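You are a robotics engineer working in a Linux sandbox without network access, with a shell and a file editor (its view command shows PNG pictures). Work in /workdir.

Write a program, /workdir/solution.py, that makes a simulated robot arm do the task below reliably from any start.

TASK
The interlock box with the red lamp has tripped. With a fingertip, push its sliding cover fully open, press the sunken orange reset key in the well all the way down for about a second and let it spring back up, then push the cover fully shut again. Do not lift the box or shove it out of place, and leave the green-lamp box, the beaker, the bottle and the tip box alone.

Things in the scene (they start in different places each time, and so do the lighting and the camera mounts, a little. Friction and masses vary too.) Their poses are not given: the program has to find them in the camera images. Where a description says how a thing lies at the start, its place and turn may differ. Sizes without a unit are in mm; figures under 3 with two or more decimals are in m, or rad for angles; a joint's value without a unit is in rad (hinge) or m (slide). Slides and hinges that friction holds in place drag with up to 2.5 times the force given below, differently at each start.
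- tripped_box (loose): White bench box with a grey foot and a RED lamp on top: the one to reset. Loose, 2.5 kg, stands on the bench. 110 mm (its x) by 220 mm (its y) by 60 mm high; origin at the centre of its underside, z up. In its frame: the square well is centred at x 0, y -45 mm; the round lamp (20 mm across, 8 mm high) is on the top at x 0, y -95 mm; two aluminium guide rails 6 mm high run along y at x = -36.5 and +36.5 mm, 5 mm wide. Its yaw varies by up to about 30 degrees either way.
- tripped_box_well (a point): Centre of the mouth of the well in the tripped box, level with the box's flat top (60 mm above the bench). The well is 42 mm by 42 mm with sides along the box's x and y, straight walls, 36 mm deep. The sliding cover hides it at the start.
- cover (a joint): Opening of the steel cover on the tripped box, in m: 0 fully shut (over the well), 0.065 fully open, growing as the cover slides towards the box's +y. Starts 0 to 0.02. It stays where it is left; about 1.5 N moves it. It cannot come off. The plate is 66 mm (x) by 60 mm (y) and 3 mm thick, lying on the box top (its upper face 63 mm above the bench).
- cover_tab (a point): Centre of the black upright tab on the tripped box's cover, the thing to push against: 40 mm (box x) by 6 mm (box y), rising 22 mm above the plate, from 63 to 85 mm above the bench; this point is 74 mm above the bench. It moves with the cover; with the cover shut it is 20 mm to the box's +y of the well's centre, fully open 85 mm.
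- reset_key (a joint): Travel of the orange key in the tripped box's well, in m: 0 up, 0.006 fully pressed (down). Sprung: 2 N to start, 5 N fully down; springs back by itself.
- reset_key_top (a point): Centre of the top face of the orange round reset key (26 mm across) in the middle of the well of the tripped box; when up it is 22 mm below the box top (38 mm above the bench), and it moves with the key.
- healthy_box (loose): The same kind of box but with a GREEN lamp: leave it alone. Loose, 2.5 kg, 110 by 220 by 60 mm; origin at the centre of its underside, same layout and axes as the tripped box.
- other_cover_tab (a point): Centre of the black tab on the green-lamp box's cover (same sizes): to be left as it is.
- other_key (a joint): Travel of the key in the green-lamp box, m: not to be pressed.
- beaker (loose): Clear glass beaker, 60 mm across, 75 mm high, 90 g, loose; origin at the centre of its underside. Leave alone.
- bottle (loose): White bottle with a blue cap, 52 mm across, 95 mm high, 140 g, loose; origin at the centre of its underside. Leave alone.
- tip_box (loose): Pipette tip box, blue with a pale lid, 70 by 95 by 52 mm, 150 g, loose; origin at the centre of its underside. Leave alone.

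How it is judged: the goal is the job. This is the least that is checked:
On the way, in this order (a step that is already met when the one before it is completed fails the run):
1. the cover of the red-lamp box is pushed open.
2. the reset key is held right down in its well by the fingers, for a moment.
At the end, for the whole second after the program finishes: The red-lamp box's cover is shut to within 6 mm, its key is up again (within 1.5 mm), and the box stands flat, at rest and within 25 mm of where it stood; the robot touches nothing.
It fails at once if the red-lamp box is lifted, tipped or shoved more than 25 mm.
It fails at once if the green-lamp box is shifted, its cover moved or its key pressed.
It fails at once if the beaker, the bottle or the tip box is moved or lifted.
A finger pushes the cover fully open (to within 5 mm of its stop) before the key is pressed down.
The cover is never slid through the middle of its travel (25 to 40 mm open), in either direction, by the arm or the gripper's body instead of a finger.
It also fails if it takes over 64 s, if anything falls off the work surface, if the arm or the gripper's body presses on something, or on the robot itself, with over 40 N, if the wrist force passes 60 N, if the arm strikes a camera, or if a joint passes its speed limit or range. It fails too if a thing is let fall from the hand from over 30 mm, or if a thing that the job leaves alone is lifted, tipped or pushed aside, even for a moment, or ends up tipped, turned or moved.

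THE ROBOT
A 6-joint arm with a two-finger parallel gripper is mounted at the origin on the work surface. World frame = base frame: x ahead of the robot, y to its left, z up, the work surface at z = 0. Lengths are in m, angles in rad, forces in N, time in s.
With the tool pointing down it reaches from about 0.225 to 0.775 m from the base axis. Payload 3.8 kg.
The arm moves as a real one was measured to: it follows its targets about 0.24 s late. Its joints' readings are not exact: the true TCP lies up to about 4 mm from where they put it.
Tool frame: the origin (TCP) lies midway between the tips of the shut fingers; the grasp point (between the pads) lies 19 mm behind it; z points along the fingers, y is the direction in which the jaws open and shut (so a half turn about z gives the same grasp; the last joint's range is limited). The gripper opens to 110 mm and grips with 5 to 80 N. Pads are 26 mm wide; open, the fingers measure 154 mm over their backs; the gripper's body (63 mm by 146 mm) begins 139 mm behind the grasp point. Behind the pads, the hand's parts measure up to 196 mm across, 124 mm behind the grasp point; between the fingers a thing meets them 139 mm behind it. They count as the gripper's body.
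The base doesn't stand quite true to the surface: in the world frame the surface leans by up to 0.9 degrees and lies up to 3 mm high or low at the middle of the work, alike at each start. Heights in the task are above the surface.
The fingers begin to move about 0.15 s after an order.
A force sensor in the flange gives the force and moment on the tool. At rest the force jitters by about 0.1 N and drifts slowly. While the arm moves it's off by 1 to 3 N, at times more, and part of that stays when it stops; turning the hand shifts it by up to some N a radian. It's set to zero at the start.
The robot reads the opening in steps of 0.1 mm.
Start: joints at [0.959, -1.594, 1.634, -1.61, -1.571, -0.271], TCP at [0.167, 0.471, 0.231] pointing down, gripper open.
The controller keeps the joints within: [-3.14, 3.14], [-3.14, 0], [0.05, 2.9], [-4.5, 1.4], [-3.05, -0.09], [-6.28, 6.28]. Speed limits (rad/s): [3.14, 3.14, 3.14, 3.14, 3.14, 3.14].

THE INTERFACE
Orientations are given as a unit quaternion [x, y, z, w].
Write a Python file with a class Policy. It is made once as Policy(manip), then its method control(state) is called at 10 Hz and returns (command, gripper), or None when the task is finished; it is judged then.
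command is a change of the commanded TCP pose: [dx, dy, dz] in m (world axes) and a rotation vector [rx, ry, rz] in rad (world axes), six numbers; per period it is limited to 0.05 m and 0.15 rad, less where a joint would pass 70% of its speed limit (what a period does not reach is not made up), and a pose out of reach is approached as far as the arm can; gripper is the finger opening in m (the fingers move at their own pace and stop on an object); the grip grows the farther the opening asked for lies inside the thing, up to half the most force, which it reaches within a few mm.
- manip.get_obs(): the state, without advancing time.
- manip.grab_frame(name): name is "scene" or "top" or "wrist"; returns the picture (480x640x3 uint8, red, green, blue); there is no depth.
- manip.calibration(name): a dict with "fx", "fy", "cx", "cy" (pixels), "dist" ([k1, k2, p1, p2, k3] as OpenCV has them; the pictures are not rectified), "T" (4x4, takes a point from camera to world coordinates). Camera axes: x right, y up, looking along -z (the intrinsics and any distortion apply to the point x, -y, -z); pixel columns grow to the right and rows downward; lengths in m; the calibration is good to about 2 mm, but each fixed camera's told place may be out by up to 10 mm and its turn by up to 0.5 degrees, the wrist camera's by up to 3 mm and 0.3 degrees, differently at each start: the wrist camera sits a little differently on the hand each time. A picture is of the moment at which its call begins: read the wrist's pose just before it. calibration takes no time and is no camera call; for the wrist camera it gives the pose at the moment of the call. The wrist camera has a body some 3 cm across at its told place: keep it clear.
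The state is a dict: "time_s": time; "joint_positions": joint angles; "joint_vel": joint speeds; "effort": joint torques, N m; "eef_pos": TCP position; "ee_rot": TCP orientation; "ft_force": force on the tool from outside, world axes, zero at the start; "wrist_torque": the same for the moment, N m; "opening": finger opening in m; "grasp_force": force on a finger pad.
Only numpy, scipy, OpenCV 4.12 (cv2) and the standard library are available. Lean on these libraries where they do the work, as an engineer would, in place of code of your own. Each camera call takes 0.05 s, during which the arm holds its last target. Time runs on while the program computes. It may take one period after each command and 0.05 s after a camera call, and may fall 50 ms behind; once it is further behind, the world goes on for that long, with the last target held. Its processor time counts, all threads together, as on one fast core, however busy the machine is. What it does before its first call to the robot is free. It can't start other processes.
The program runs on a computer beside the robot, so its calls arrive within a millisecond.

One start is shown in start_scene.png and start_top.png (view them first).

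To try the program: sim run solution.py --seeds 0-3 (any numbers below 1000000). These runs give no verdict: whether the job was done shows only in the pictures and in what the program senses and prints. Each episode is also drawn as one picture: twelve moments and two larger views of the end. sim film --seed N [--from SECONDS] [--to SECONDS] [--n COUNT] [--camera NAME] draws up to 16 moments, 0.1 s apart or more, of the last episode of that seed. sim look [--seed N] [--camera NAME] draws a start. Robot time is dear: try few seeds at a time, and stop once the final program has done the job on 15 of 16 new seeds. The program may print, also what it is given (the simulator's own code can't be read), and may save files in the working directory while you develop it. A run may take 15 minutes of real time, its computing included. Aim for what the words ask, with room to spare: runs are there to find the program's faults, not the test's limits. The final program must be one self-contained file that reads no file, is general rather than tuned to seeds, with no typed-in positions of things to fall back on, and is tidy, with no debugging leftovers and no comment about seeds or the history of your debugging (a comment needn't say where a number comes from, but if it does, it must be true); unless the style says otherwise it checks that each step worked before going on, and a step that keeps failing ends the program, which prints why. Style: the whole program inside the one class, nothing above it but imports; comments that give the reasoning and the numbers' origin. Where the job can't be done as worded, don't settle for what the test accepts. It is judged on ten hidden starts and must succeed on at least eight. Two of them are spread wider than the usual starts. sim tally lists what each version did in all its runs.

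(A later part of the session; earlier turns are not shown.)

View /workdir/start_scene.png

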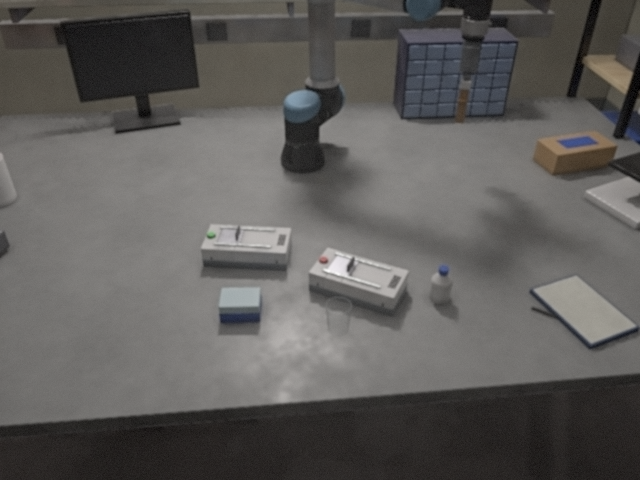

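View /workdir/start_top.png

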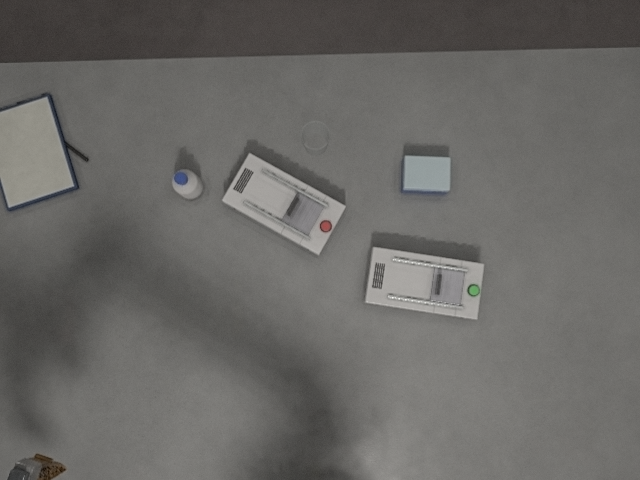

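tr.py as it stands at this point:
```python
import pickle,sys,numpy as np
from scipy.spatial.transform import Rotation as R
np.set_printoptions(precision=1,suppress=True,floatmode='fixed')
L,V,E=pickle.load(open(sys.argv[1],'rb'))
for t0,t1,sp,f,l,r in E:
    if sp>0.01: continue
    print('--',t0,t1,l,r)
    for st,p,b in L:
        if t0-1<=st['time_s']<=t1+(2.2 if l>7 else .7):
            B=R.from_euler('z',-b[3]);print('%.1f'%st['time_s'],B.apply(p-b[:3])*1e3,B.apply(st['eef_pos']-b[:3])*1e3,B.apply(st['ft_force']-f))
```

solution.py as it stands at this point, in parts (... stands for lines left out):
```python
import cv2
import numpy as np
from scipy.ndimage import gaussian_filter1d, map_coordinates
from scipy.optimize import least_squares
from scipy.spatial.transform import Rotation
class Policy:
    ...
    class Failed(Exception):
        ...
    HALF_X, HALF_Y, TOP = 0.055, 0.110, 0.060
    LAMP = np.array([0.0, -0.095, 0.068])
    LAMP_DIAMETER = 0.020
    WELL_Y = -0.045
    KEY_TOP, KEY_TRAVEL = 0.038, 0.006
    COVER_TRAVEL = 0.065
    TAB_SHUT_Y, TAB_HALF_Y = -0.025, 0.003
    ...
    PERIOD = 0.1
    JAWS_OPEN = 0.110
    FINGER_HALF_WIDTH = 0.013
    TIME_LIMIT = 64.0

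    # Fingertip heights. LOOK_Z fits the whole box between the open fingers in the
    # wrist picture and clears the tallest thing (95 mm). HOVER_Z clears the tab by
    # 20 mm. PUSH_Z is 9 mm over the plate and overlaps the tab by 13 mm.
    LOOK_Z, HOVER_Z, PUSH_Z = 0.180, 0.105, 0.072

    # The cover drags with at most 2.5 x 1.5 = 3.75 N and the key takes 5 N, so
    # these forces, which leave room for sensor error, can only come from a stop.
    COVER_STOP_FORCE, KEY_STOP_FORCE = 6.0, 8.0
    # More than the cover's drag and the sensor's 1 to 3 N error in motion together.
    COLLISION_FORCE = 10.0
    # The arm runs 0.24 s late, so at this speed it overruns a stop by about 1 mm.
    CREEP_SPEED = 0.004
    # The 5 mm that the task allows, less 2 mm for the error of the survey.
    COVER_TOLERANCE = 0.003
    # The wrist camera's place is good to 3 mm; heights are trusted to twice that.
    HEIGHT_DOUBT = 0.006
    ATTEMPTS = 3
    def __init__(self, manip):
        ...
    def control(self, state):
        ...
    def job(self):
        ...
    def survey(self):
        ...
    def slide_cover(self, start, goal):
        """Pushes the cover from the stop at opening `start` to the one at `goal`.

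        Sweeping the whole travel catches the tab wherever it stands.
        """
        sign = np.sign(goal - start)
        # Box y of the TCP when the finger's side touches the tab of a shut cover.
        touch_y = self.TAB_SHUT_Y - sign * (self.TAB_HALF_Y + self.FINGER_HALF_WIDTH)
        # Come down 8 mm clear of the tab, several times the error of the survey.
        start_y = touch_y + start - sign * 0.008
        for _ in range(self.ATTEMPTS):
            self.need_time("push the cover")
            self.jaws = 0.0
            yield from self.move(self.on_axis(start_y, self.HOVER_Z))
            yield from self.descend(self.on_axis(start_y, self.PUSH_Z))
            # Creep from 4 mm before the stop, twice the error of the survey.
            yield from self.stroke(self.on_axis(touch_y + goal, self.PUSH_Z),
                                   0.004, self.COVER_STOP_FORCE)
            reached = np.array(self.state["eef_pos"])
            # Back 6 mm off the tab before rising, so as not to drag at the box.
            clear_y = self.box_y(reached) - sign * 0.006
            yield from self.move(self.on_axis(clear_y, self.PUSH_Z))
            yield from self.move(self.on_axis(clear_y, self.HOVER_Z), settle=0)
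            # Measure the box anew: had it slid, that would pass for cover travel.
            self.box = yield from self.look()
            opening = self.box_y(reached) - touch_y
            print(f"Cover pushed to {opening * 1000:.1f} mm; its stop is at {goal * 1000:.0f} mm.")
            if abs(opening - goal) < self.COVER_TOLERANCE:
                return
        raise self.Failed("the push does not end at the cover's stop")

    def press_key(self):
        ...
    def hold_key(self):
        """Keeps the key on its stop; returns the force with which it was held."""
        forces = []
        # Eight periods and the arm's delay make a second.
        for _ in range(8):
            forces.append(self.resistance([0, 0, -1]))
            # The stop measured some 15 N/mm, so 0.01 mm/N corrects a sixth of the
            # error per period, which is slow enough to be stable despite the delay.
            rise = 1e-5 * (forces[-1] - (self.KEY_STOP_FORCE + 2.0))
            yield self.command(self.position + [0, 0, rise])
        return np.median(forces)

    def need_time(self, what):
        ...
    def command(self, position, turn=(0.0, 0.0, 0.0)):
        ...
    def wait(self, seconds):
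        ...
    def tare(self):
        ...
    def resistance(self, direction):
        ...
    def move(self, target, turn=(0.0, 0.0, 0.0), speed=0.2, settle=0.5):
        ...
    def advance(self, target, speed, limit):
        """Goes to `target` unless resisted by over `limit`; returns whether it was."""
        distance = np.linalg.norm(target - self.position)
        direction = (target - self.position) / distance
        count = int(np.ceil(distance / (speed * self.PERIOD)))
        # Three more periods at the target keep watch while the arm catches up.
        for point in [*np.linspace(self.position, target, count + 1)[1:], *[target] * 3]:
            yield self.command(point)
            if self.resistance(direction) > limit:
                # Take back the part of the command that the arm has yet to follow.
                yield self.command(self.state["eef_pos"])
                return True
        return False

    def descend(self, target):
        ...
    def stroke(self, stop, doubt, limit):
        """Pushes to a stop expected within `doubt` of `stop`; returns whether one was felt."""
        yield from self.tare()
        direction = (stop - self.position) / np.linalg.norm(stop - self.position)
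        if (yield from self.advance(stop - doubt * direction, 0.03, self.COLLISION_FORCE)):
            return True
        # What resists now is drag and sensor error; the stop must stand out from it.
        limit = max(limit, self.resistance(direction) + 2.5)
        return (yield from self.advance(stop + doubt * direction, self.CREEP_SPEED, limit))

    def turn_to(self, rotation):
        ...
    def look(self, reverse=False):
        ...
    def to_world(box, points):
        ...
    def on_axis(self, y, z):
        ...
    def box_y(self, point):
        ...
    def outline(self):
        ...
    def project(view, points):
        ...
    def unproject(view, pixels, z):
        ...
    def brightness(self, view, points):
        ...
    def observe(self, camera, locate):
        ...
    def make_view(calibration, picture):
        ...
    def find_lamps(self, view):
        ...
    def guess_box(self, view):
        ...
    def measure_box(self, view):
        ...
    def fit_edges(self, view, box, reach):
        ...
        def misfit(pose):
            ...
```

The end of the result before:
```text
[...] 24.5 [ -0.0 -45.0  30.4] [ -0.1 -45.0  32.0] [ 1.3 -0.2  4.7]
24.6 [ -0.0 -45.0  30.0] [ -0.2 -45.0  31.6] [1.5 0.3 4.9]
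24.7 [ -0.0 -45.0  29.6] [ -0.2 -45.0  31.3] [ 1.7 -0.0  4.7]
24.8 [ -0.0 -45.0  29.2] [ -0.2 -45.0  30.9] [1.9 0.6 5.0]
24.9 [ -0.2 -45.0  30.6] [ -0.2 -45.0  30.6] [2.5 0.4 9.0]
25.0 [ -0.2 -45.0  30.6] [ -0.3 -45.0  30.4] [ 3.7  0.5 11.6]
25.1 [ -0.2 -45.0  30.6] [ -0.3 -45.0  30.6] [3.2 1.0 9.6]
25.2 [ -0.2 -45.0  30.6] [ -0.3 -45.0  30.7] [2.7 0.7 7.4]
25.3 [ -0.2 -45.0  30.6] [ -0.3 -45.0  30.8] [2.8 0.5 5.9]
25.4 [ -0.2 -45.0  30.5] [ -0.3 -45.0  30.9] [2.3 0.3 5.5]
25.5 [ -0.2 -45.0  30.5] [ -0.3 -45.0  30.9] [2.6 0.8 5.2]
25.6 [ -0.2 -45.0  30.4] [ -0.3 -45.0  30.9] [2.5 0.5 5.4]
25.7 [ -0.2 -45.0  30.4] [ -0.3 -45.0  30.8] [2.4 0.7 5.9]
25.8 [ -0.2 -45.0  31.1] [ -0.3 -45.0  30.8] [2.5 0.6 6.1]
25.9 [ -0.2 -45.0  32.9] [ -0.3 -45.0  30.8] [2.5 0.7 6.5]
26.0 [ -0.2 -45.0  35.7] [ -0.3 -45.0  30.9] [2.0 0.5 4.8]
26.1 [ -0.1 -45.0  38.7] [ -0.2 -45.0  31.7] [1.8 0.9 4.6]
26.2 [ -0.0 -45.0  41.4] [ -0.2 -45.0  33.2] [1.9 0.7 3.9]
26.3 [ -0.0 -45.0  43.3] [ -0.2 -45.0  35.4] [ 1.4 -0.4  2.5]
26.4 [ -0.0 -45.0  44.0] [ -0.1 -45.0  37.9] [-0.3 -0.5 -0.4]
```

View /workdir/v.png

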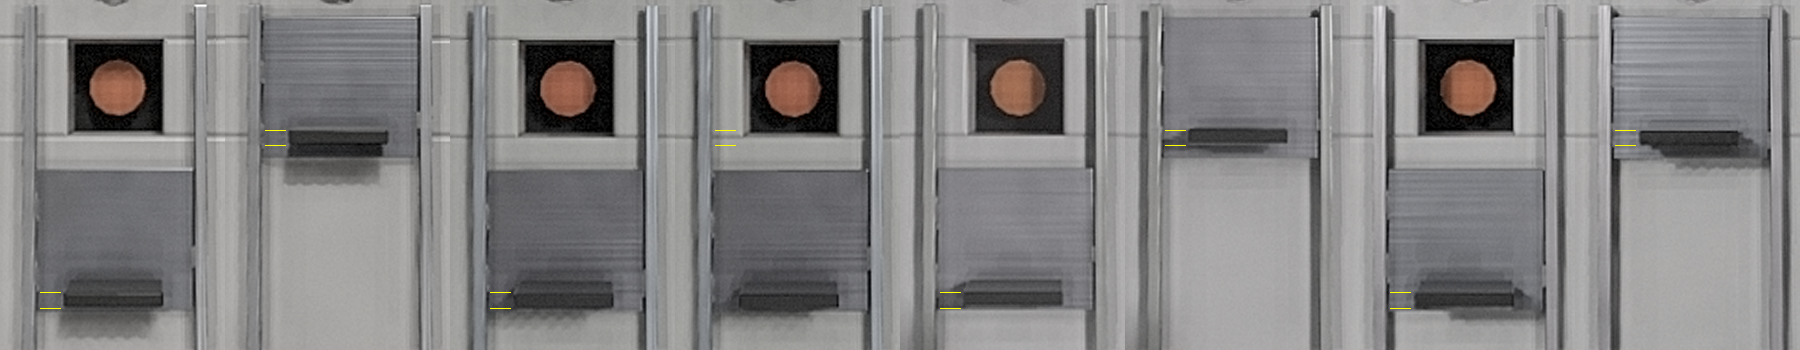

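```bash
cd /workdir; python3 tr.py data/run_1799187994944.pkl | tail -42; python3 - <<'E'
import pickle,glob,numpy as np
from scipy.spatial.transform import Rotation as R
np.set_printoptions(precision=1,suppress=True,linewidth=200)
for fn in sorted(glob.glob('data/run*')):
  L,V,E=pickle.load(open(fn,'rb'))
  for t0,t1,sp,f,l,r in E:
    if sp<.01 and l<7.9: print(round(l,1),r,np.array([R.from_euler('z',-b[3]).apply(st['ft_force']-f)[1] for st,p,b in L if t0-.35<=st['time_s']<=t1]))
E
```

```text
33.4 [-0.0 13.0 72.0] [-0.0 23.4 72.0] [-0.6  3.0 -1.7]
33.5 [-0.0 10.0 72.0] [-0.0 20.4 72.0] [-0.6  3.2 -2.1]
33.6 [-0.0  7.0 72.0] [-0.0 17.4 72.0] [-0.9  3.6 -2.7]
33.7 [-0.0  4.0 72.0] [-0.0 14.4 72.0] [-0.2  3.0 -1.9]
33.8 [ 0.0  1.0 72.0] [-0.0 11.4 72.0] [-0.2  3.6 -1.3]
33.9 [-0.0 -2.0 72.0] [-0.0  8.4 72.0] [ 0.1  3.1 -1.9]
34.0 [-0.0 -5.0 72.0] [-0.0  5.4 72.0] [-0.7  3.7 -2.5]
34.1 [-0.0 -5.0 72.0] [-0.0  2.4 72.0] [-0.6  3.1 -2.2]
34.2 [-0.0 -5.0 72.0] [-0.0 -0.5 72.0] [-1.1  3.1 -1.9]
34.3 [-0.0 -5.0 72.0] [-0.1 -2.6 72.1] [-0.9  2.3 -2.2]
34.4 [-0.0 -5.4 72.0] [-0.1 -3.7 72.1] [-0.8  2.0 -1.7]
34.5 [-0.0 -5.8 72.0] [-0.1 -4.3 72.1] [-0.7  2.4 -1.9]
34.6 [-0.0 -6.1 72.0] [-0.1 -4.6 72.1] [-1.1  2.7 -1.6]
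34.7 [-0.0 -6.5 72.0] [-0.1 -5.0 72.1] [-1.0  2.7 -1.4]
34.8 [-0.0 -6.9 72.0] [-0.1 -5.4 72.1] [-0.9  2.7 -1.8]
34.9 [ 0.0 -7.3 72.0] [-0.1 -5.7 72.1] [-0.5  3.2 -1.8]
35.0 [ 0.0 -7.7 72.0] [-0.1 -6.1 72.1] [-0.3  2.9 -1.7]
35.1 [ 0.0 -8.0 72.0] [-0.1 -6.5 72.1] [-0.3  2.7 -1.1]
35.2 [ 0.0 -8.4 72.0] [-0.1 -6.9 72.1] [-0.2  2.9 -1.4]
35.3 [ 0.0 -8.8 72.0] [-0.1 -7.3 72.1] [-0.5  2.9 -1.4]
35.4 [ 0.0 -9.2 72.0] [-0.1 -7.6 72.1] [-0.6  2.9 -1.5]
35.5 [-0.0 -9.6 72.0] [-0.1 -8.0 72.1] [-1.0  2.9 -1.6]
35.6 [  0.0 -10.0  72.0] [-0.1 -8.4 72.1] [-0.9  2.6 -1.7]
35.7 [ -0.0 -10.3  72.0] [-0.1 -8.8 72.1] [-1.2  3.2 -2.1]
35.8 [ -0.0 -10.7  72.0] [-0.1 -9.2 72.1] [-0.7  3.3 -1.6]
35.9 [  0.0 -11.1  72.0] [-0.1 -9.5 72.1] [-0.9  3.1 -1.4]
36.0 [  0.0 -11.5  72.0] [-0.1 -9.9 72.1] [-1.0  3.0 -1.7]
36.1 [  0.0 -11.9  72.0] [ -0.1 -10.1  72.1] [-1.3  5.3 -3.3]
36.2 [  0.0 -12.2  72.0] [ -0.0 -10.5  72.1] [-0.9  5.2 -2.8]
36.3 [  0.0 -12.6  72.0] [  0.0 -10.8  72.1] [-1.3  5.1 -2.9]
36.4 [  0.0 -13.0  72.0] [  0.0 -11.2  72.1] [-0.5  5.2 -2.6]
36.5 [  0.0 -13.0  72.0] [  0.1 -11.6  72.1] [-0.3  5.0 -3.1]
36.6 [  0.0 -13.0  72.0] [  0.1 -12.0  72.1] [-0.4  5.1 -2.7]
36.7 [  0.0 -13.0  72.0] [  0.1 -12.2  72.1] [-0.2  5.2 -2.9]
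36.8 [  0.0 -12.0  72.0] [  0.1 -12.4  72.1] [-0.2  5.0 -3.0]
36.9 [ 0.0 -9.7 72.0] [  0.1 -12.4  72.1] [-0.5  4.3 -2.3]
37.0 [ 0.0 -7.3 72.0] [  0.1 -12.3  72.0] [-0.1  2.2 -1.7]
37.1 [ 0.0 -6.4 72.0] [  0.1 -11.6  72.0] [-0.4 -0.5 -0.1]
37.2 [ 0.0 -6.4 72.0] [ -0.0 -10.0  72.0] [ 0.0 -0.8 -0.9]
37.3 [ 0.0 -6.4 72.0] [ 0.0 -8.4 72.0] [-0.5 -0.7 -0.7]
37.4 [ 0.0 -6.4 72.0] [ 0.0 -7.4 72.0] [-0.3 -0.3 -0.3]
37.5 [ 0.0 -6.4 72.0] [ 0.0 -6.8 72.0] [-0.5 -0.8 -0.4]
6.0 True [-2.6 -1.8 -2.2 -1.8 -2.  -2.  -2.4 -1.6 -1.8 -1.8 -1.9 -1.8 -2.5 -2.4 -2.4 -2.8 -4.2 -5.9 -8.2 -7.1]
6.0 True [2.8 2.2 2.3 1.9 2.9 2.5 2.9 2.9 2.8 3.1 2.6 2.3 2.4 2.  2.2 2.2 2.2 2.4 2.1 3.6 5.5 6.2 6.7]
6.0 True [-3.6 -3.4 -3.4 -2.9 -2.9 -3.7 -3.9 -3.6 -3.8 -3.7 -4.1 -3.5 -3.2 -3.5 -3.3 -3.4 -3.3 -2.9 -3.1 -5.3 -7.3 -7.4]
6.0 True [-2.5 -2.1 -2.6 -2.5 -2.9 -2.8 -2.7 -2.5 -2.7 -2.6 -2.7 -2.5 -2.2 -2.3 -1.8 -2.4 -5.2 -6.1 -5.1]
6.0 False [3.1 3.1 2.3 2.  2.4 2.7 2.7 2.7 3.2 2.9 2.7 2.9 2.9 2.9 2.9 2.6 3.2 3.3 3.1 3.  5.3 5.2 5.1 5.2 5.  5.1 5.2 5. ]
6.1 True [-3.8 -4.2 -4.1 -3.6 -3.9 -3.7 -3.9 -3.9 -3.9 -4.1 -3.8 -4.3 -4.2 -3.8 -3.7 -3.5 -4.2 -4.2 -5.7 -7.8 -6.5]
6.7 True [3.8 4.1 3.9 4.2 4.2 4.2 4.1 3.9 4.2 4.  3.8 3.9 4.  4.2 4.  4.7 3.8 3.6 3.8 4.7 6.4 7.4 7.1]
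```

```bash
cd /workdir; python3 - <<'E'
s=open('solution.py').read()
def rep(a,b):
    global s
    assert s.count(a)==1,a
    s=s.replace(a,b)
rep('''PUSH_Z is 9 mm over the plate and overlaps the tab by 13 mm.
    LOOK_Z, HOVER_Z, PUSH_Z = 0.180, 0.105, 0.072
''','''PUSH_Z is 8 mm over the plate and overlaps the tab by 14 mm.
    LOOK_Z, HOVER_Z, PUSH_Z = 0.180, 0.105, 0.071
    # A push sinks by this much on its way, 2.4 degrees against the bench's lean of
    # up to 0.9, so that friction on the tab presses the box down and never lifts it.
    PUSH_SINK = 0.003
''')
rep('''    # The cover drags with at most 2.5 x 1.5 = 3.75 N and the key takes 5 N, so
    # these forces, which leave room for sensor error, can only come from a stop.
    COVER_STOP_FORCE, KEY_STOP_FORCE = 6.0, 8.0
''','''    # Only just over the cover's greatest drag, 2.5 x 1.5 = 3.75 N, because the whole
    # box was measured to slide from about 5 N on a slippery bench.
    COVER_STOP_FORCE = 5.0
    # The key's spring gives 5 N at most, and the sensor may be 3 N off in motion.
    KEY_STOP_FORCE = 8.0
    # Under load the arm stays short of its target, by a measured 0.3 mm at 5 N.
    ARM_GIVE = 0.0003 / 5.0
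''')
rep('self.descend(self.on_axis(start_y, self.PUSH_Z))','self.descend(self.on_axis(start_y, self.PUSH_Z + self.PUSH_SINK))')
rep('''            # Creep from 4 mm before the stop, twice the error of the survey.
''','''            # Feel for the stop within 4 mm, twice the error of the survey. That also
            # bounds the shove if the box gives way before the stop is felt.
''')
rep('''            if self.resistance(direction) > limit:
                # Take back the part of the command that the arm has yet to follow.
                yield self.command(self.state["eef_pos"])
''','''            force = self.resistance(direction)
            if force > limit:
                # Take back the part of the command that the arm has yet to follow,
                # except for the part that keeps up the present force.
                yield self.command(self.state["eef_pos"] + force * self.ARM_GIVE * direction)
''')
rep('''the stop must stand out from it.
        limit = max(limit, self.resistance(direction) + 2.5)''','''the stop must stand out from it
        # by 2 N, several times the 0.3 N by which the reading scatters in motion.
        limit = max(limit, self.resistance(direction) + 2.0)''')
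rep('''            # The stop measured some 15 N/mm, so 0.01 mm/N corrects a sixth of the
            # error per period, which is slow enough to be stable despite the delay.
''','''            # Aim 2 N over the force that marks the stop. Arm and stop together measure
            # some 10 N/mm, so 0.01 mm/N corrects a tenth of the error per period,
            # which is slow enough to be stable despite the delay.
''')
open('solution.py','w').write(s)
E
cat > summ.py <<'E'
import pickle,glob,sys,numpy as np
for fn in sys.argv[1:]:
  L,V,E=pickle.load(open(fn,'rb'))
  for t0,t1,sp,f,l,r in E:
    if sp<.01 and l>=8:
      W=[(st['ft_force'][2]-f[2],st['eef_pos'][2]) for st,p,b in L if t0-.5<=st['time_s']<=t1+2.2];F,Z=np.array(W).T
      print('on stop %.1f s, Fmin %.1f, travel from first touch %.1f mm, box moved %.1f mm'%((F>6.5).sum()*.1,F[np.argmax(F>6.5):][:10].min(),(Z[np.argmax(F>1.5)]-Z.min())*1e3,max(np.linalg.norm(v[2][:2]-V[2][2][:2]) for v in V[3:])*1e3))
E
mv data/run* old; cat solution.py tail.txt > dev.py; for s in 17 20 26; do sim run dev.py --seeds $s; done; python3 summ.py data/run*; ls -t pics | head -1
```

```text
seed 17: ran (39.45 s)
  peaks (forces smoothed over 0.04 s; joint_speed as a share of its limit): {'wrist_N': 11.55, 'joint_speed': 0.45}
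  printed:
    t 0.0 box [633.  120.2   0.  165. ] []
    t 4.3 box [645.8 114.2   3.2 164.2] [0.97]
    t 8.7 box [644.7 114.4   3.1 164.3] [0.97]
    t 18.6 box [644.7 114.4   3.1 164.3] [0.99]
    Cover pushed to 65.7 mm; its stop is at 65 mm.
    Key held with 7.9 N, -1.5 mm from its expected stop.
    t 38.0 box [644.7 114.4   3.1 164.3] [0.97]
    Cover pushed to -0.5 mm; its stop is at 0 mm.
    Done: cover opened, key pressed and released, cover shut.
    camerr [-0.6  0.1  0.   0. ] [0, 0, 1, 0, 0, 1, 0, 0, 1] data/run_1799188092492.pkl
seed 17 drawn, picture: /workdir/pics/film_10_17.png
1 run
seed 20: ran (39.95 s)
  peaks (forces smoothed over 0.04 s; joint_speed as a share of its limit): {'wrist_N': 11.23, 'joint_speed': 0.44}
  printed:
    t 0.0 box [ 615.4 -304.5    0.  -132. ] []
    t 5.2 box [ 618.4 -294.7    1.3 -131.1] [0.97]
    t 9.6 box [ 620.6 -298.6    1.6 -131.1] [0.99]
    t 19.2 box [ 620.8 -298.8    1.5 -131.1] [0.99]
    Cover pushed to 64.6 mm; its stop is at 65 mm.
    Key held with 8.4 N, -1.3 mm from its expected stop.
    t 38.5 box [ 620.5 -298.7    1.4 -131.1] [0.99]
    Cover pushed to -1.2 mm; its stop is at 0 mm.
    Done: cover opened, key pressed and released, cover shut.
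    camerr [ 1.1 -2.   0.   0. ] [0, 0, 1, 0, 0, 1, 0, 0, 1] data/run_1799188107154.pkl
seed 20 drawn, picture: /workdir/pics/film_11_20.png
1 run
seed 26: ran (38.25 s)
  peaks (forces smoothed over 0.04 s; joint_speed as a share of its limit): {'wrist_N': 11.98, 'joint_speed': 0.45}
  printed:
    t 0.0 box [542.5  98.5   0.  -10. ] []
    t 3.6 box [551.4  91.5   1.2  -8.4] [1.0]
    t 8.0 box [556.  100.    1.1  -8.3] [1.0]
    t 17.9 box [556.  100.    1.   -8.3] [1.0]
    Cover pushed to 65.9 mm; its stop is at 65 mm.
    Key held with 10.2 N, -0.7 mm from its expected stop.
    t 36.8 box [556.  100.1   1.1  -8.3] [1.0]
    Cover pushed to -0.4 mm; its stop is at 0 mm.
    Done: cover opened, key pressed and released, cover shut.
    camerr [2.3 4.3 0.  0. ] [0, 0, 1, 0, 0, 1, 0, 0, 1] data/run_1799188122119.pkl
seed 26 drawn, picture: /workdir/pics/film_12_26.png
1 run
on stop 1.2 s, Fmin 6.6, travel from first touch 6.8 mm, box moved 0.0 mm
on stop 1.2 s, Fmin 8.0, travel from first touch 6.5 mm, box moved 0.3 mm
on stop 1.2 s, Fmin 9.3, travel from first touch 6.6 mm, box moved 0.1 mm
film_12_26.png
```

View /workdir/pics/film_12_26.png

```bash
cd /workdir; sed -n 1,290p solution.py
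```

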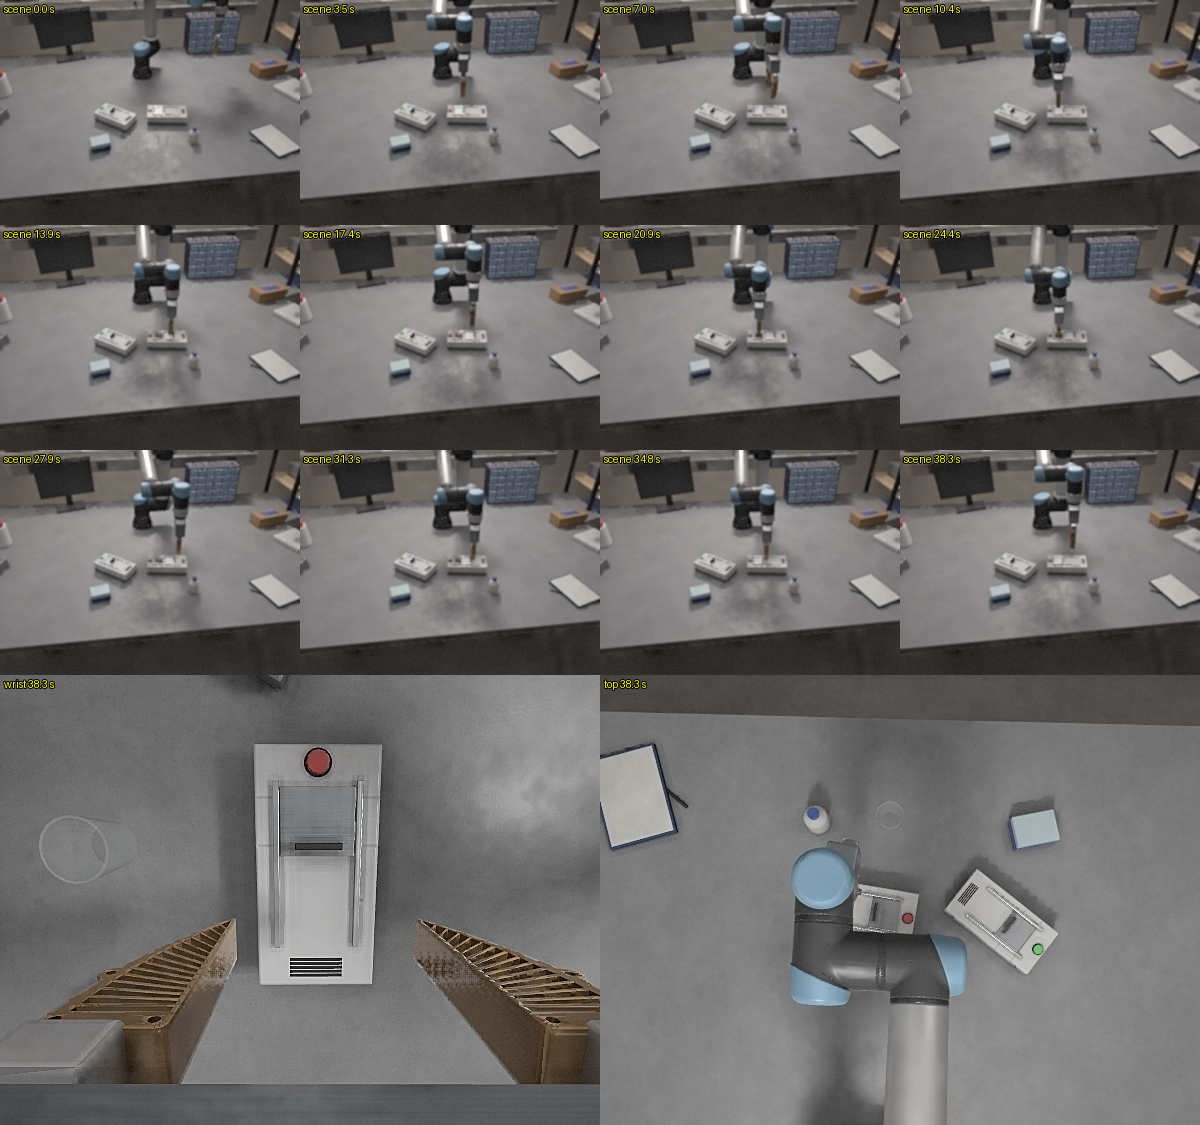

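```text
import cv2
import numpy as np
from scipy.ndimage import gaussian_filter1d, map_coordinates
from scipy.optimize import least_squares
from scipy.spatial.transform import Rotation


class Policy:
    """Resets the red-lamp interlock box: cover open, key pressed, cover shut.

    The top camera finds the box roughly and the wrist camera exactly. The shut
    fingers, pointing down, are the fingertip: they push the tab with their flat
    side and press the key with their end. Each stroke ends on the force of its
    stop, and counts only if that stop was where the box's geometry puts it.

    The job is a generator that yields one command per period. A box pose is
    [x, y, z, yaw] of the centre of its underside. Units: m, rad, N, s.
    """

    class Failed(Exception):
        """A step did not work and the job cannot go on."""

    # The box in its own frame, from the task description.
    HALF_X, HALF_Y, TOP = 0.055, 0.110, 0.060
    LAMP = np.array([0.0, -0.095, 0.068])
    LAMP_DIAMETER = 0.020
    WELL_Y = -0.045
    KEY_TOP, KEY_TRAVEL = 0.038, 0.006
    COVER_TRAVEL = 0.065
    TAB_SHUT_Y, TAB_HALF_Y = -0.025, 0.003

    # The robot, from its description.
    PERIOD = 0.1
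    JAWS_OPEN = 0.110
    FINGER_HALF_WIDTH = 0.013
    TIME_LIMIT = 64.0

    # Fingertip heights. LOOK_Z fits the whole box between the open fingers in the
    # wrist picture and clears the tallest thing (95 mm). HOVER_Z clears the tab by
    # 20 mm. PUSH_Z is 8 mm over the plate and overlaps the tab by 14 mm.
    LOOK_Z, HOVER_Z, PUSH_Z = 0.180, 0.105, 0.071
    # A push sinks by this much on its way, 2.4 degrees against the bench's lean of
    # up to 0.9, so that friction on the tab presses the box down and never lifts it.
    PUSH_SINK = 0.003

    # Only just over the cover's greatest drag, 2.5 x 1.5 = 3.75 N, because the whole
    # box was measured to slide from about 5 N on a slippery bench.
    COVER_STOP_FORCE = 5.0
    # The key's spring gives 5 N at most, and the sensor may be 3 N off in motion.
    KEY_STOP_FORCE = 8.0
    # Under load the arm stays short of its target, by a measured 0.3 mm at 5 N.
    ARM_GIVE = 0.0003 / 5.0
    # More than the cover's drag and the sensor's 1 to 3 N error in motion together.
    COLLISION_FORCE = 10.0
    # The arm runs 0.24 s late, so at this speed it overruns a stop by about 1 mm.
    CREEP_SPEED = 0.004
    # The 5 mm that the task allows, less 2 mm for the error of the survey.
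    COVER_TOLERANCE = 0.003
    # The wrist camera's place is good to 3 mm; heights are trusted to twice that.
    HEIGHT_DOUBT = 0.006
    ATTEMPTS = 3

    def __init__(self, manip):
        self.manip = manip
        self.state = manip.get_obs()
        # Commands are increments, so the commanded pose is kept here.
        self.position = np.array(self.state["eef_pos"])
        self.rotation = Rotation.from_quat(self.state["ee_rot"])
        self.jaws = self.JAWS_OPEN
        self.free_force = np.zeros(3)
        self.box = None
        self.camera_error = np.zeros(4)
        self.steps = self.job()

    def control(self, state):
        self.state = state
        return next(self.steps, None)

    # ------------------------------------------------------------------ the job

    def job(self):
        try:
            yield from self.survey()
            yield from self.slide_cover(0.0, self.COVER_TRAVEL)
            yield from self.press_key()
            yield from self.slide_cover(self.COVER_TRAVEL, 0.0)
            print("Done: cover opened, key pressed and released, cover shut.")
        except self.Failed as reason:
            print(f"Stopped: {reason}.")
            clear = np.r_[self.position[:2], max(self.position[2], self.LOOK_Z)]
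            yield from self.move(clear, speed=0.08)

    def survey(self):
        """Locates the box relative to the fingers."""
        self.box = yield from self.observe("top", self.guess_box)
        self.box = yield from self.look(reverse=True)
        seen = yield from self.look()
        # The wrist camera's mounting error (3 mm and 0.3 degrees, so some 5 mm at
        # the box) turns with the hand and cancels in the mean of two views half a
        # turn apart. The arm's own error is shared by camera and fingers.
        self.camera_error[:2] = (seen - self.box)[:2] / 2
        if np.linalg.norm(self.camera_error) > 0.010:
            raise self.Failed("the two wrist views of the box disagree")
        self.box = seen - self.camera_error

    def slide_cover(self, start, goal):
        """Pushes the cover from the stop at opening `start` to the one at `goal`.

        Sweeping the whole travel catches the tab wherever it stands.
        """
        sign = np.sign(goal - start)
        # Box y of the TCP when the finger's side touches the tab of a shut cover.
        touch_y = self.TAB_SHUT_Y - sign * (self.TAB_HALF_Y + self.FINGER_HALF_WIDTH)
        # Come down 8 mm clear of the tab, several times the error of the survey.
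        start_y = touch_y + start - sign * 0.008
        for _ in range(self.ATTEMPTS):
            self.need_time("push the cover")
            self.jaws = 0.0
            yield from self.move(self.on_axis(start_y, self.HOVER_Z))
            yield from self.descend(self.on_axis(start_y, self.PUSH_Z + self.PUSH_SINK))
            # Feel for the stop within 4 mm, twice the error of the survey. That also
            # bounds the shove if the box gives way before the stop is felt.
            yield from self.stroke(self.on_axis(touch_y + goal, self.PUSH_Z),
                                   0.004, self.COVER_STOP_FORCE)
            reached = np.array(self.state["eef_pos"])
            # Back 6 mm off the tab before rising, so as not to drag at the box.
            clear_y = self.box_y(reached) - sign * 0.006
            yield from self.move(self.on_axis(clear_y, self.PUSH_Z))
            yield from self.move(self.on_axis(clear_y, self.HOVER_Z), settle=0)
            # Measure the box anew: had it slid, that would pass for cover travel.
            self.box = yield from self.look()
            opening = self.box_y(reached) - touch_y
            print(f"Cover pushed to {opening * 1000:.1f} mm; its stop is at {goal * 1000:.0f} mm.")
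            if abs(opening - goal) < self.COVER_TOLERANCE:
                return
        raise self.Failed("the push does not end at the cover's stop")

    def press_key(self):
        """Holds the key on its stop for a second and lets it up again."""
        for _ in range(self.ATTEMPTS):
            self.need_time("press the key")
            above = self.on_axis(self.WELL_Y, self.HOVER_Z)
            ready = self.on_axis(self.WELL_Y, self.KEY_TOP + self.HEIGHT_DOUBT)
            bottom = self.on_axis(self.WELL_Y, self.KEY_TOP - self.KEY_TRAVEL)
            self.jaws = 0.0
            yield from self.move(above)
            yield from self.descend(ready)
            stopped = yield from self.stroke(bottom, self.HEIGHT_DOUBT, self.KEY_STOP_FORCE)
            force = (yield from self.hold_key()) if stopped else 0.0
            miss = self.state["eef_pos"][2] - bottom[2]
            # Slowly at first, so that the key rides up with the finger.
            yield from self.move(ready, speed=0.02, settle=0)
            yield from self.move(above, speed=0.1, settle=0.3)
            print(f"Key held with {force:.1f} N, {miss * 1000:+.1f} mm from its expected stop.")
            # Its spring alone gives 5 N; 1.5 N more is allowed for sensor error.
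            if force > 6.5 and abs(miss) < self.HEIGHT_DOUBT:
                return
            self.box = yield from self.look()
        raise self.Failed("the key does not go down to its stop")

    def hold_key(self):
        """Keeps the key on its stop; returns the force with which it was held."""
        forces = []
        # Eight periods and the arm's delay make a second.
        for _ in range(8):
            forces.append(self.resistance([0, 0, -1]))
            # Aim 2 N over the force that marks the stop. Arm and stop together measure
            # some 10 N/mm, so 0.01 mm/N corrects a tenth of the error per period,
            # which is slow enough to be stable despite the delay.
            rise = 1e-5 * (forces[-1] - (self.KEY_STOP_FORCE + 2.0))
            yield self.command(self.position + [0, 0, rise])
        return np.median(forces)

    def need_time(self, what):
        """An attempt takes up to 11 s; one that cannot be finished is not begun."""
        if self.state["time_s"] + 11.0 > self.TIME_LIMIT:
            raise self.Failed(f"no time is left to {what}")

    # ------------------------------------------------------------------- motion

    def command(self, position, turn=(0.0, 0.0, 0.0)):
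        """One period's command: to `position`, turning by the vector `turn`."""
        shift = position - self.position
        self.position = np.array(position)
        self.rotation = Rotation.from_rotvec(turn) * self.rotation
        return np.r_[shift, turn], self.jaws

    def wait(self, seconds):
        for _ in range(round(seconds / self.PERIOD)):
            yield self.command(self.position)

    def tare(self):
        """Notes the force at rest and out of contact, as every move shifts the sensor's zero."""
        forces = []
        for _ in range(3):
            yield self.command(self.position)
            forces.append(self.state["ft_force"])
        self.free_force = np.mean(forces, axis=0)

    def resistance(self, direction):
        """The force that opposes a motion along `direction`."""
        return (self.free_force - self.state["ft_force"]) @ direction

    def move(self, target, turn=(0.0, 0.0, 0.0), speed=0.2, settle=0.5):
        """Smooth straight move through free space at a mean `speed`."""
        # The peaks are pi/2 times the means, at most 0.31 m/s and 1.4 rad/s, which
        # is within the controller's 0.05 m and 0.15 rad per period.
        start = self.position
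        duration = max(np.linalg.norm(target - start) / speed, np.linalg.norm(turn) / 0.9, 0.4)
        count = int(np.ceil(duration / self.PERIOD))
        shares = (1 - np.cos(np.linspace(0, np.pi, count + 1))) / 2
        for share, step in zip(shares[1:], np.diff(shares)):
            yield self.command(start + share * (target - start), step * np.asarray(turn))
        yield from self.wait(settle)

    def advance(self, target, speed, limit):
        """Goes to `target` unless resisted by over `limit`; returns whether it was."""
        distance = np.linalg.norm(target - self.position)
        direction = (target - self.position) / distance
        count = int(np.ceil(distance / (speed * self.PERIOD)))
        # Three more periods at the target keep watch while the arm catches up.
        for point in [*np.linspace(self.position, target, count + 1)[1:], *[target] * 3]:
            yield self.command(point)
            force = self.resistance(direction)
            if force > limit:
                # Take back the part of the command that the arm has yet to follow,
                # except for the part that keeps up the present force.
                yield self.command(self.state["eef_pos"] + force * self.ARM_GIVE * direction)
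                return True
        return False

    def descend(self, target):
        """Lowers the fingertip along a way that should be free."""
        yield from self.tare()
        if (yield from self.advance(target, 0.04, self.COLLISION_FORCE)):
            raise self.Failed("the fingers met something on the way down")
        yield from self.wait(0.2)

    def stroke(self, stop, doubt, limit):
        """Pushes to a stop expected within `doubt` of `stop`; returns whether one was felt."""
        yield from self.tare()
        direction = (stop - self.position) / np.linalg.norm(stop - self.position)
        if (yield from self.advance(stop - doubt * direction, 0.03, self.COLLISION_FORCE)):
            return True
        # What resists now is drag and sensor error; the stop must stand out from it
        # by 2 N, several times the 0.3 N by which the reading scatters in motion.
        limit = max(limit, self.resistance(direction) + 2.0)
        return (yield from self.advance(stop + doubt * direction, self.CREEP_SPEED, limit))

    def turn_to(self, rotation):
        """Rotation vector that turns the downward-pointing hand to `rotation`."""
        turn = (rotation * self.rotation.inv()).as_rotvec()
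        # Turning about +z lowers the last joint's angle. A large turn goes round the
        # other way if it would end within 2 rad (room for the base's swing) of a limit.
        angle = abs(turn[2])
        if angle > np.pi / 2 and abs(self.state["joint_positions"][5] - turn[2]) > 2 * np.pi - 2.0:
            turn *= 1 - 2 * np.pi / np.linalg.norm(turn)
        return turn

    def look(self, reverse=False):
        """Views the box from above with the wrist camera; returns its pose."""
        # Tool x runs along the box. The camera, 68 mm to tool -x, is then over the
        # box's top, so that no side wall shows and the outline is that of the top.
        side = -1.0 if reverse else 1.0
        pointing_down = Rotation.from_matrix([[0, side, 0], [side, 0, 0], [0, 0, -1]])
        rotation = Rotation.from_euler("z", self.box[3]) * pointing_down
        target = self.on_axis(side * 0.025, self.LOOK_Z)
        self.jaws = self.JAWS_OPEN
        for _ in range(self.ATTEMPTS):
            yield from self.move(target, self.turn_to(rotation), settle=0.7)
            actual = Rotation.from_quat(self.state["ee_rot"])
            if (np.linalg.norm(self.state["eef_pos"] - target) < 0.001
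                    and (actual * rotation.inv()).magnitude() < 0.01):
                return (yield from self.observe("wrist", self.measure_box)) - self.camera_error
            # The controller dropped part of the move: go on from where the arm is.
            self.position, self.rotation = np.array(self.state["eef_pos"]), actual
        raise self.Failed("the arm cannot reach the place above the box")

    # ----------------------------------------------------------------- geometry

    @staticmethod
    def to_world(box, points):
        return np.asarray(points) @ Rotation.from_euler("z", box[3]).as_matrix().T + box[:3]

    def on_axis(self, y, z):
        """World point in the box's middle plane, where lamp, key and tab all lie."""
        return self.to_world(self.box, [0.0, y, z])

    def box_y(self, point):
        """How far along the box a world point lies."""
```

```bash
cd /workdir; python3 - <<'E'
import pickle,glob,numpy as np,cv2
from solution import Policy
P=Policy.__new__(Policy)
for f in glob.glob('*/run*'):
    c,im,b=pickle.load(open(f,'rb'))[1][3];v=P.make_view(c,im);h=cv2.cvtColor(cv2.blur(im,(7,7)),cv2.COLOR_RGB2HSV)
    uv=P.project(v,P.to_world(b,[P.LAMP,[0,-.045,.038]])).astype(int)
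    print([h[y,x].tolist() for x,y in uv],len(list(P.find_lamps(v))))
E
sed -i 's/presses the box down and never lifts it\./presses the box down, not up./' solution.py
sim run solution.py --seeds 1000-1003; sim run solution.py --seeds 1004-1007
```

```text
[[0, 135, 164], [8, 128, 161]] 1
[[0, 131, 168], [10, 123, 162]] 1
[[0, 136, 144], [10, 127, 156]] 1
[[0, 130, 167], [10, 122, 161]] 1
[[0, 137, 169], [10, 128, 165]] 1
[[0, 135, 164], [8, 128, 160]] 1
[[0, 141, 168], [9, 127, 167]] 1
[[0, 118, 179], [9, 108, 168]] 1
[[0, 136, 175], [9, 131, 168]] 1
seed 1000: ran (39.35 s)
  peaks (forces smoothed over 0.04 s; joint_speed as a share of its limit): {'wrist_N': 14.5, 'joint_speed': 0.53}
  printed:
    Cover pushed to 66.2 mm; its stop is at 65 mm.
    Key held with 11.8 N, -0.5 mm from its expected stop.
    Cover pushed to 0.4 mm; its stop is at 0 mm.
    Done: cover opened, key pressed and released, cover shut.
seed 1001: ran (37.55 s)
  peaks (forces smoothed over 0.04 s; joint_speed as a share of its limit): {'wrist_N': 15.29, 'joint_speed': 0.45}
  printed:
    Cover pushed to 65.7 mm; its stop is at 65 mm.
    Key held with 11.8 N, -0.0 mm from its expected stop.
    Cover pushed to -0.2 mm; its stop is at 0 mm.
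    Done: cover opened, key pressed and released, cover shut.
seed 1002: ran (39.85 s)
  peaks (forces smoothed over 0.04 s; joint_speed as a share of its limit): {'wrist_N': 14.69, 'joint_speed': 0.47}
  printed:
    Cover pushed to 66.2 mm; its stop is at 65 mm.
    Key held with 11.8 N, -2.1 mm from its expected stop.
    Cover pushed to 0.4 mm; its stop is at 0 mm.
    Done: cover opened, key pressed and released, cover shut.
seed 1003: ran (38.35 s)
  peaks (forces smoothed over 0.04 s; joint_speed as a share of its limit): {'wrist_N': 14.34, 'joint_speed': 0.44}
  printed:
    Cover pushed to 64.8 mm; its stop is at 65 mm.
    Key held with 10.6 N, -0.0 mm from its expected stop.
    Cover pushed to -1.1 mm; its stop is at 0 mm.
    Done: cover opened, key pressed and released, cover shut.
seed 1000 drawn, picture: /workdir/pics/film_16_1000.png
seed 1001 drawn, picture: /workdir/pics/film_16_1001.png
seed 1002 drawn, picture: /workdir/pics/film_16_1002.png
seed 1003 drawn, picture: /workdir/pics/film_16_1003.png
4 run
seed 1004: ran (38.15 s)
  peaks (forces smoothed over 0.04 s; joint_speed as a share of its limit): {'wrist_N': 15.58, 'joint_speed': 0.44}
  printed:
    Cover pushed to 64.5 mm; its stop is at 65 mm.
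    Key held with 12.8 N, -2.7 mm from its expected stop.
    Cover pushed to -1.3 mm; its stop is at 0 mm.
    Done: cover opened, key pressed and released, cover shut.
seed 1005: ran (38.45 s)
  peaks (forces smoothed over 0.04 s; joint_speed as a share of its limit): {'wrist_N': 12.33, 'joint_speed': 0.45}
  printed:
    Cover pushed to 66.3 mm; its stop is at 65 mm.
    Key held with 9.7 N, -1.2 mm from its expected stop.
    Cover pushed to 0.0 mm; its stop is at 0 mm.
    Done: cover opened, key pressed and released, cover shut.
seed 1006: ran (39.05 s)
  peaks (forces smoothed over 0.04 s; joint_speed as a share of its limit): {'wrist_N': 11.45, 'joint_speed': 0.45}
  printed:
    Cover pushed to 65.8 mm; its stop is at 65 mm.
    Key held with 8.4 N, +1.9 mm from its expected stop.
    Cover pushed to -0.0 mm; its stop is at 0 mm.
    Done: cover opened, key pressed and released, cover shut.
seed 1007: ran (39.25 s)
  peaks (forces smoothed over 0.04 s; joint_speed as a share of its limit): {'wrist_N': 13.08, 'joint_speed': 0.43}
  printed:
    Cover pushed to 65.0 mm; its stop is at 65 mm.
    Key held with 11.5 N, -0.2 mm from its expected stop.
    Cover pushed to -1.0 mm; its stop is at 0 mm.
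    Done: cover opened, key pressed and released, cover shut.
seed 1004 drawn, picture: /workdir/pics/film_20_1004.png
seed 1005 drawn, picture: /workdir/pics/film_20_1005.png
seed 1006 drawn, picture: /workdir/pics/film_20_1006.png
seed 1007 drawn, picture: /workdir/pics/film_20_1007.png
4 run
```

```bash
cd /workdir; sim run solution.py --seeds 1008-1011 | grep -v drawn; sim run solution.py --seeds 1012-1015| grep -v drawn; sim tally; python3 - <<'E'
import glob,cv2,numpy as np
A=[];B=[]
for s in range(1000,1016):
    im=cv2.imread(glob.glob('pics/film_*_%d.png'%s)[0])
    A.append(im[690:1030,200:440]); B.append(cv2.resize(np.hstack([im[70:190,50:250],im[520:640,950:1150]]),None,fx=1.2,fy=1.2))
g=lambda T,n:np.vstack([np.hstack(T[i:i+n]) for i in range(0,16,n)])
cv2.imwrite('v.png',np.vstack([g(A,8),g(B,4)]))
E
```

View /workdir/v.png

```text
seed 1008: ran (39.65 s)
  peaks (forces smoothed over 0.04 s; joint_speed as a share of its limit): {'wrist_N': 14.53, 'joint_speed': 0.43}
  printed:
    Cover pushed to 64.9 mm; its stop is at 65 mm.
    Key held with 11.8 N, -2.1 mm from its expected stop.
    Cover pushed to -1.1 mm; its stop is at 0 mm.
    Done: cover opened, key pressed and released, cover shut.
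seed 1009: ran (37.65 s)
  peaks (forces smoothed over 0.04 s; joint_speed as a share of its limit): {'wrist_N': 14.41, 'joint_speed': 0.47}
  printed:
    Cover pushed to 66.2 mm; its stop is at 65 mm.
    Key held with 11.4 N, +1.3 mm from its expected stop.
    Cover pushed to 0.3 mm; its stop is at 0 mm.
    Done: cover opened, key pressed and released, cover shut.
seed 1010: ran (38.35 s)
  peaks (forces smoothed over 0.04 s; joint_speed as a share of its limit): {'wrist_N': 10.92, 'joint_speed': 0.45}
  printed:
    Cover pushed to 66.0 mm; its stop is at 65 mm.
    Key held with 8.8 N, +2.7 mm from its expected stop.
    Cover pushed to 0.2 mm; its stop is at 0 mm.
    Done: cover opened, key pressed and released, cover shut.
seed 1011: ran (39.35 s)
  peaks (forces smoothed over 0.04 s; joint_speed as a share of its limit): {'wrist_N': 11.51, 'joint_speed': 0.45}
  printed:
    Cover pushed to 65.0 mm; its stop is at 65 mm.
    Key held with 9.4 N, +0.3 mm from its expected stop.
    Cover pushed to -0.9 mm; its stop is at 0 mm.
    Done: cover opened, key pressed and released, cover shut.
4 run
seed 1012: ran (37.45 s)
  peaks (forces smoothed over 0.04 s; joint_speed as a share of its limit): {'wrist_N': 14.17, 'joint_speed': 0.45}
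  printed:
    Cover pushed to 65.8 mm; its stop is at 65 mm.
    Key held with 11.8 N, -0.4 mm from its expected stop.
    Cover pushed to -0.1 mm; its stop is at 0 mm.
    Done: cover opened, key pressed and released, cover shut.
seed 1013: ran (37.95 s)
  peaks (forces smoothed over 0.04 s; joint_speed as a share of its limit): {'wrist_N': 12.41, 'joint_speed': 0.43}
  printed:
    Cover pushed to 64.6 mm; its stop is at 65 mm.
    Key held with 9.2 N, -1.4 mm from its expected stop.
    Cover pushed to -1.3 mm; its stop is at 0 mm.
    Done: cover opened, key pressed and released, cover shut.
seed 1014: ran (39.45 s)
  peaks (forces smoothed over 0.04 s; joint_speed as a share of its limit): {'wrist_N': 13.47, 'joint_speed': 0.45}
  printed:
    Cover pushed to 66.0 mm; its stop is at 65 mm.
    Key held with 10.2 N, -0.6 mm from its expected stop.
    Cover pushed to 0.1 mm; its stop is at 0 mm.
    Done: cover opened, key pressed and released, cover shut.
seed 1015: ran (38.75 s)
  peaks (forces smoothed over 0.04 s; joint_speed as a share of its limit): {'wrist_N': 10.68, 'joint_speed': 0.56}
  printed:
    Cover pushed to 65.7 mm; its stop is at 65 mm.
    Key held with 8.3 N, +0.6 mm from its expected stop.
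    Cover pushed to -0.4 mm; its stop is at 0 mm.
    Done: cover opened, key pressed and released, cover shut.
4 run
version 1, probe.py: 1 runs, on seeds 0; peak wrist force 0 N, highest fall 0 mm, largest shift of a thing to be left alone 0 mm
version 2, probe2.py: 2 runs, on seeds 1-2; peak wrist force 1 N, highest fall 0 mm, largest shift of a thing to be left alone 0 mm
version 3, dev.py: 2 runs, on seeds 0-1; peak wrist force 12 N, highest fall 0 mm, largest shift of a thing to be left alone 1 mm
version 4, dev.py: 4 runs, on seeds 10,17,20,29; peak wrist force 14 N, highest fall 0 mm, largest shift of a thing to be left alone 2 mm
version 5, dev.py: 3 runs, on seeds 17,20,26; peak wrist force 12 N, highest fall 0 mm, largest shift of a thing to be left alone 0 mm
version 6, solution.py as it stands: 16 runs, on seeds 1000-1015; peak wrist force 16 N, highest fall 0 mm, largest shift of a thing to be left alone 0 mm
```

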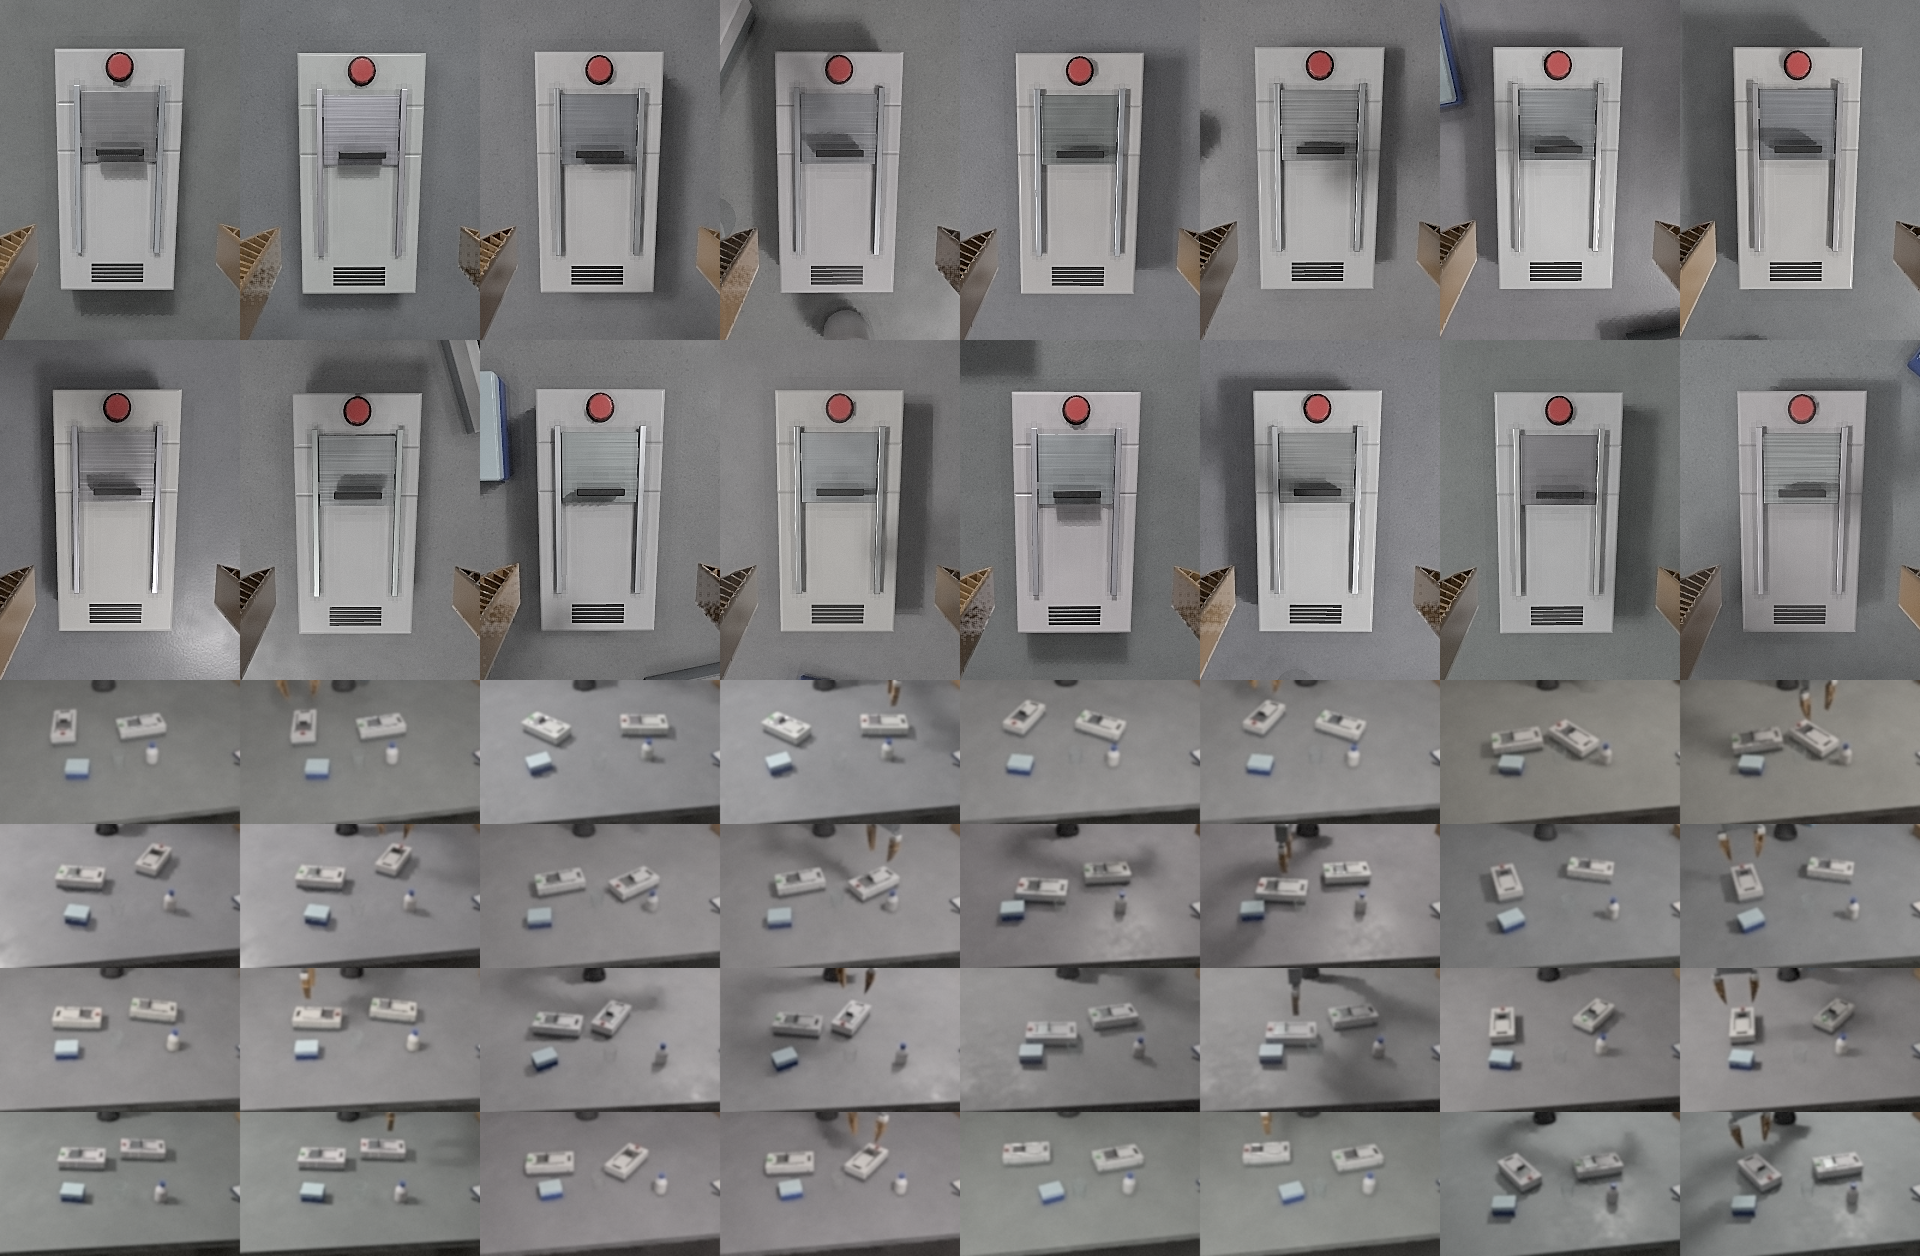

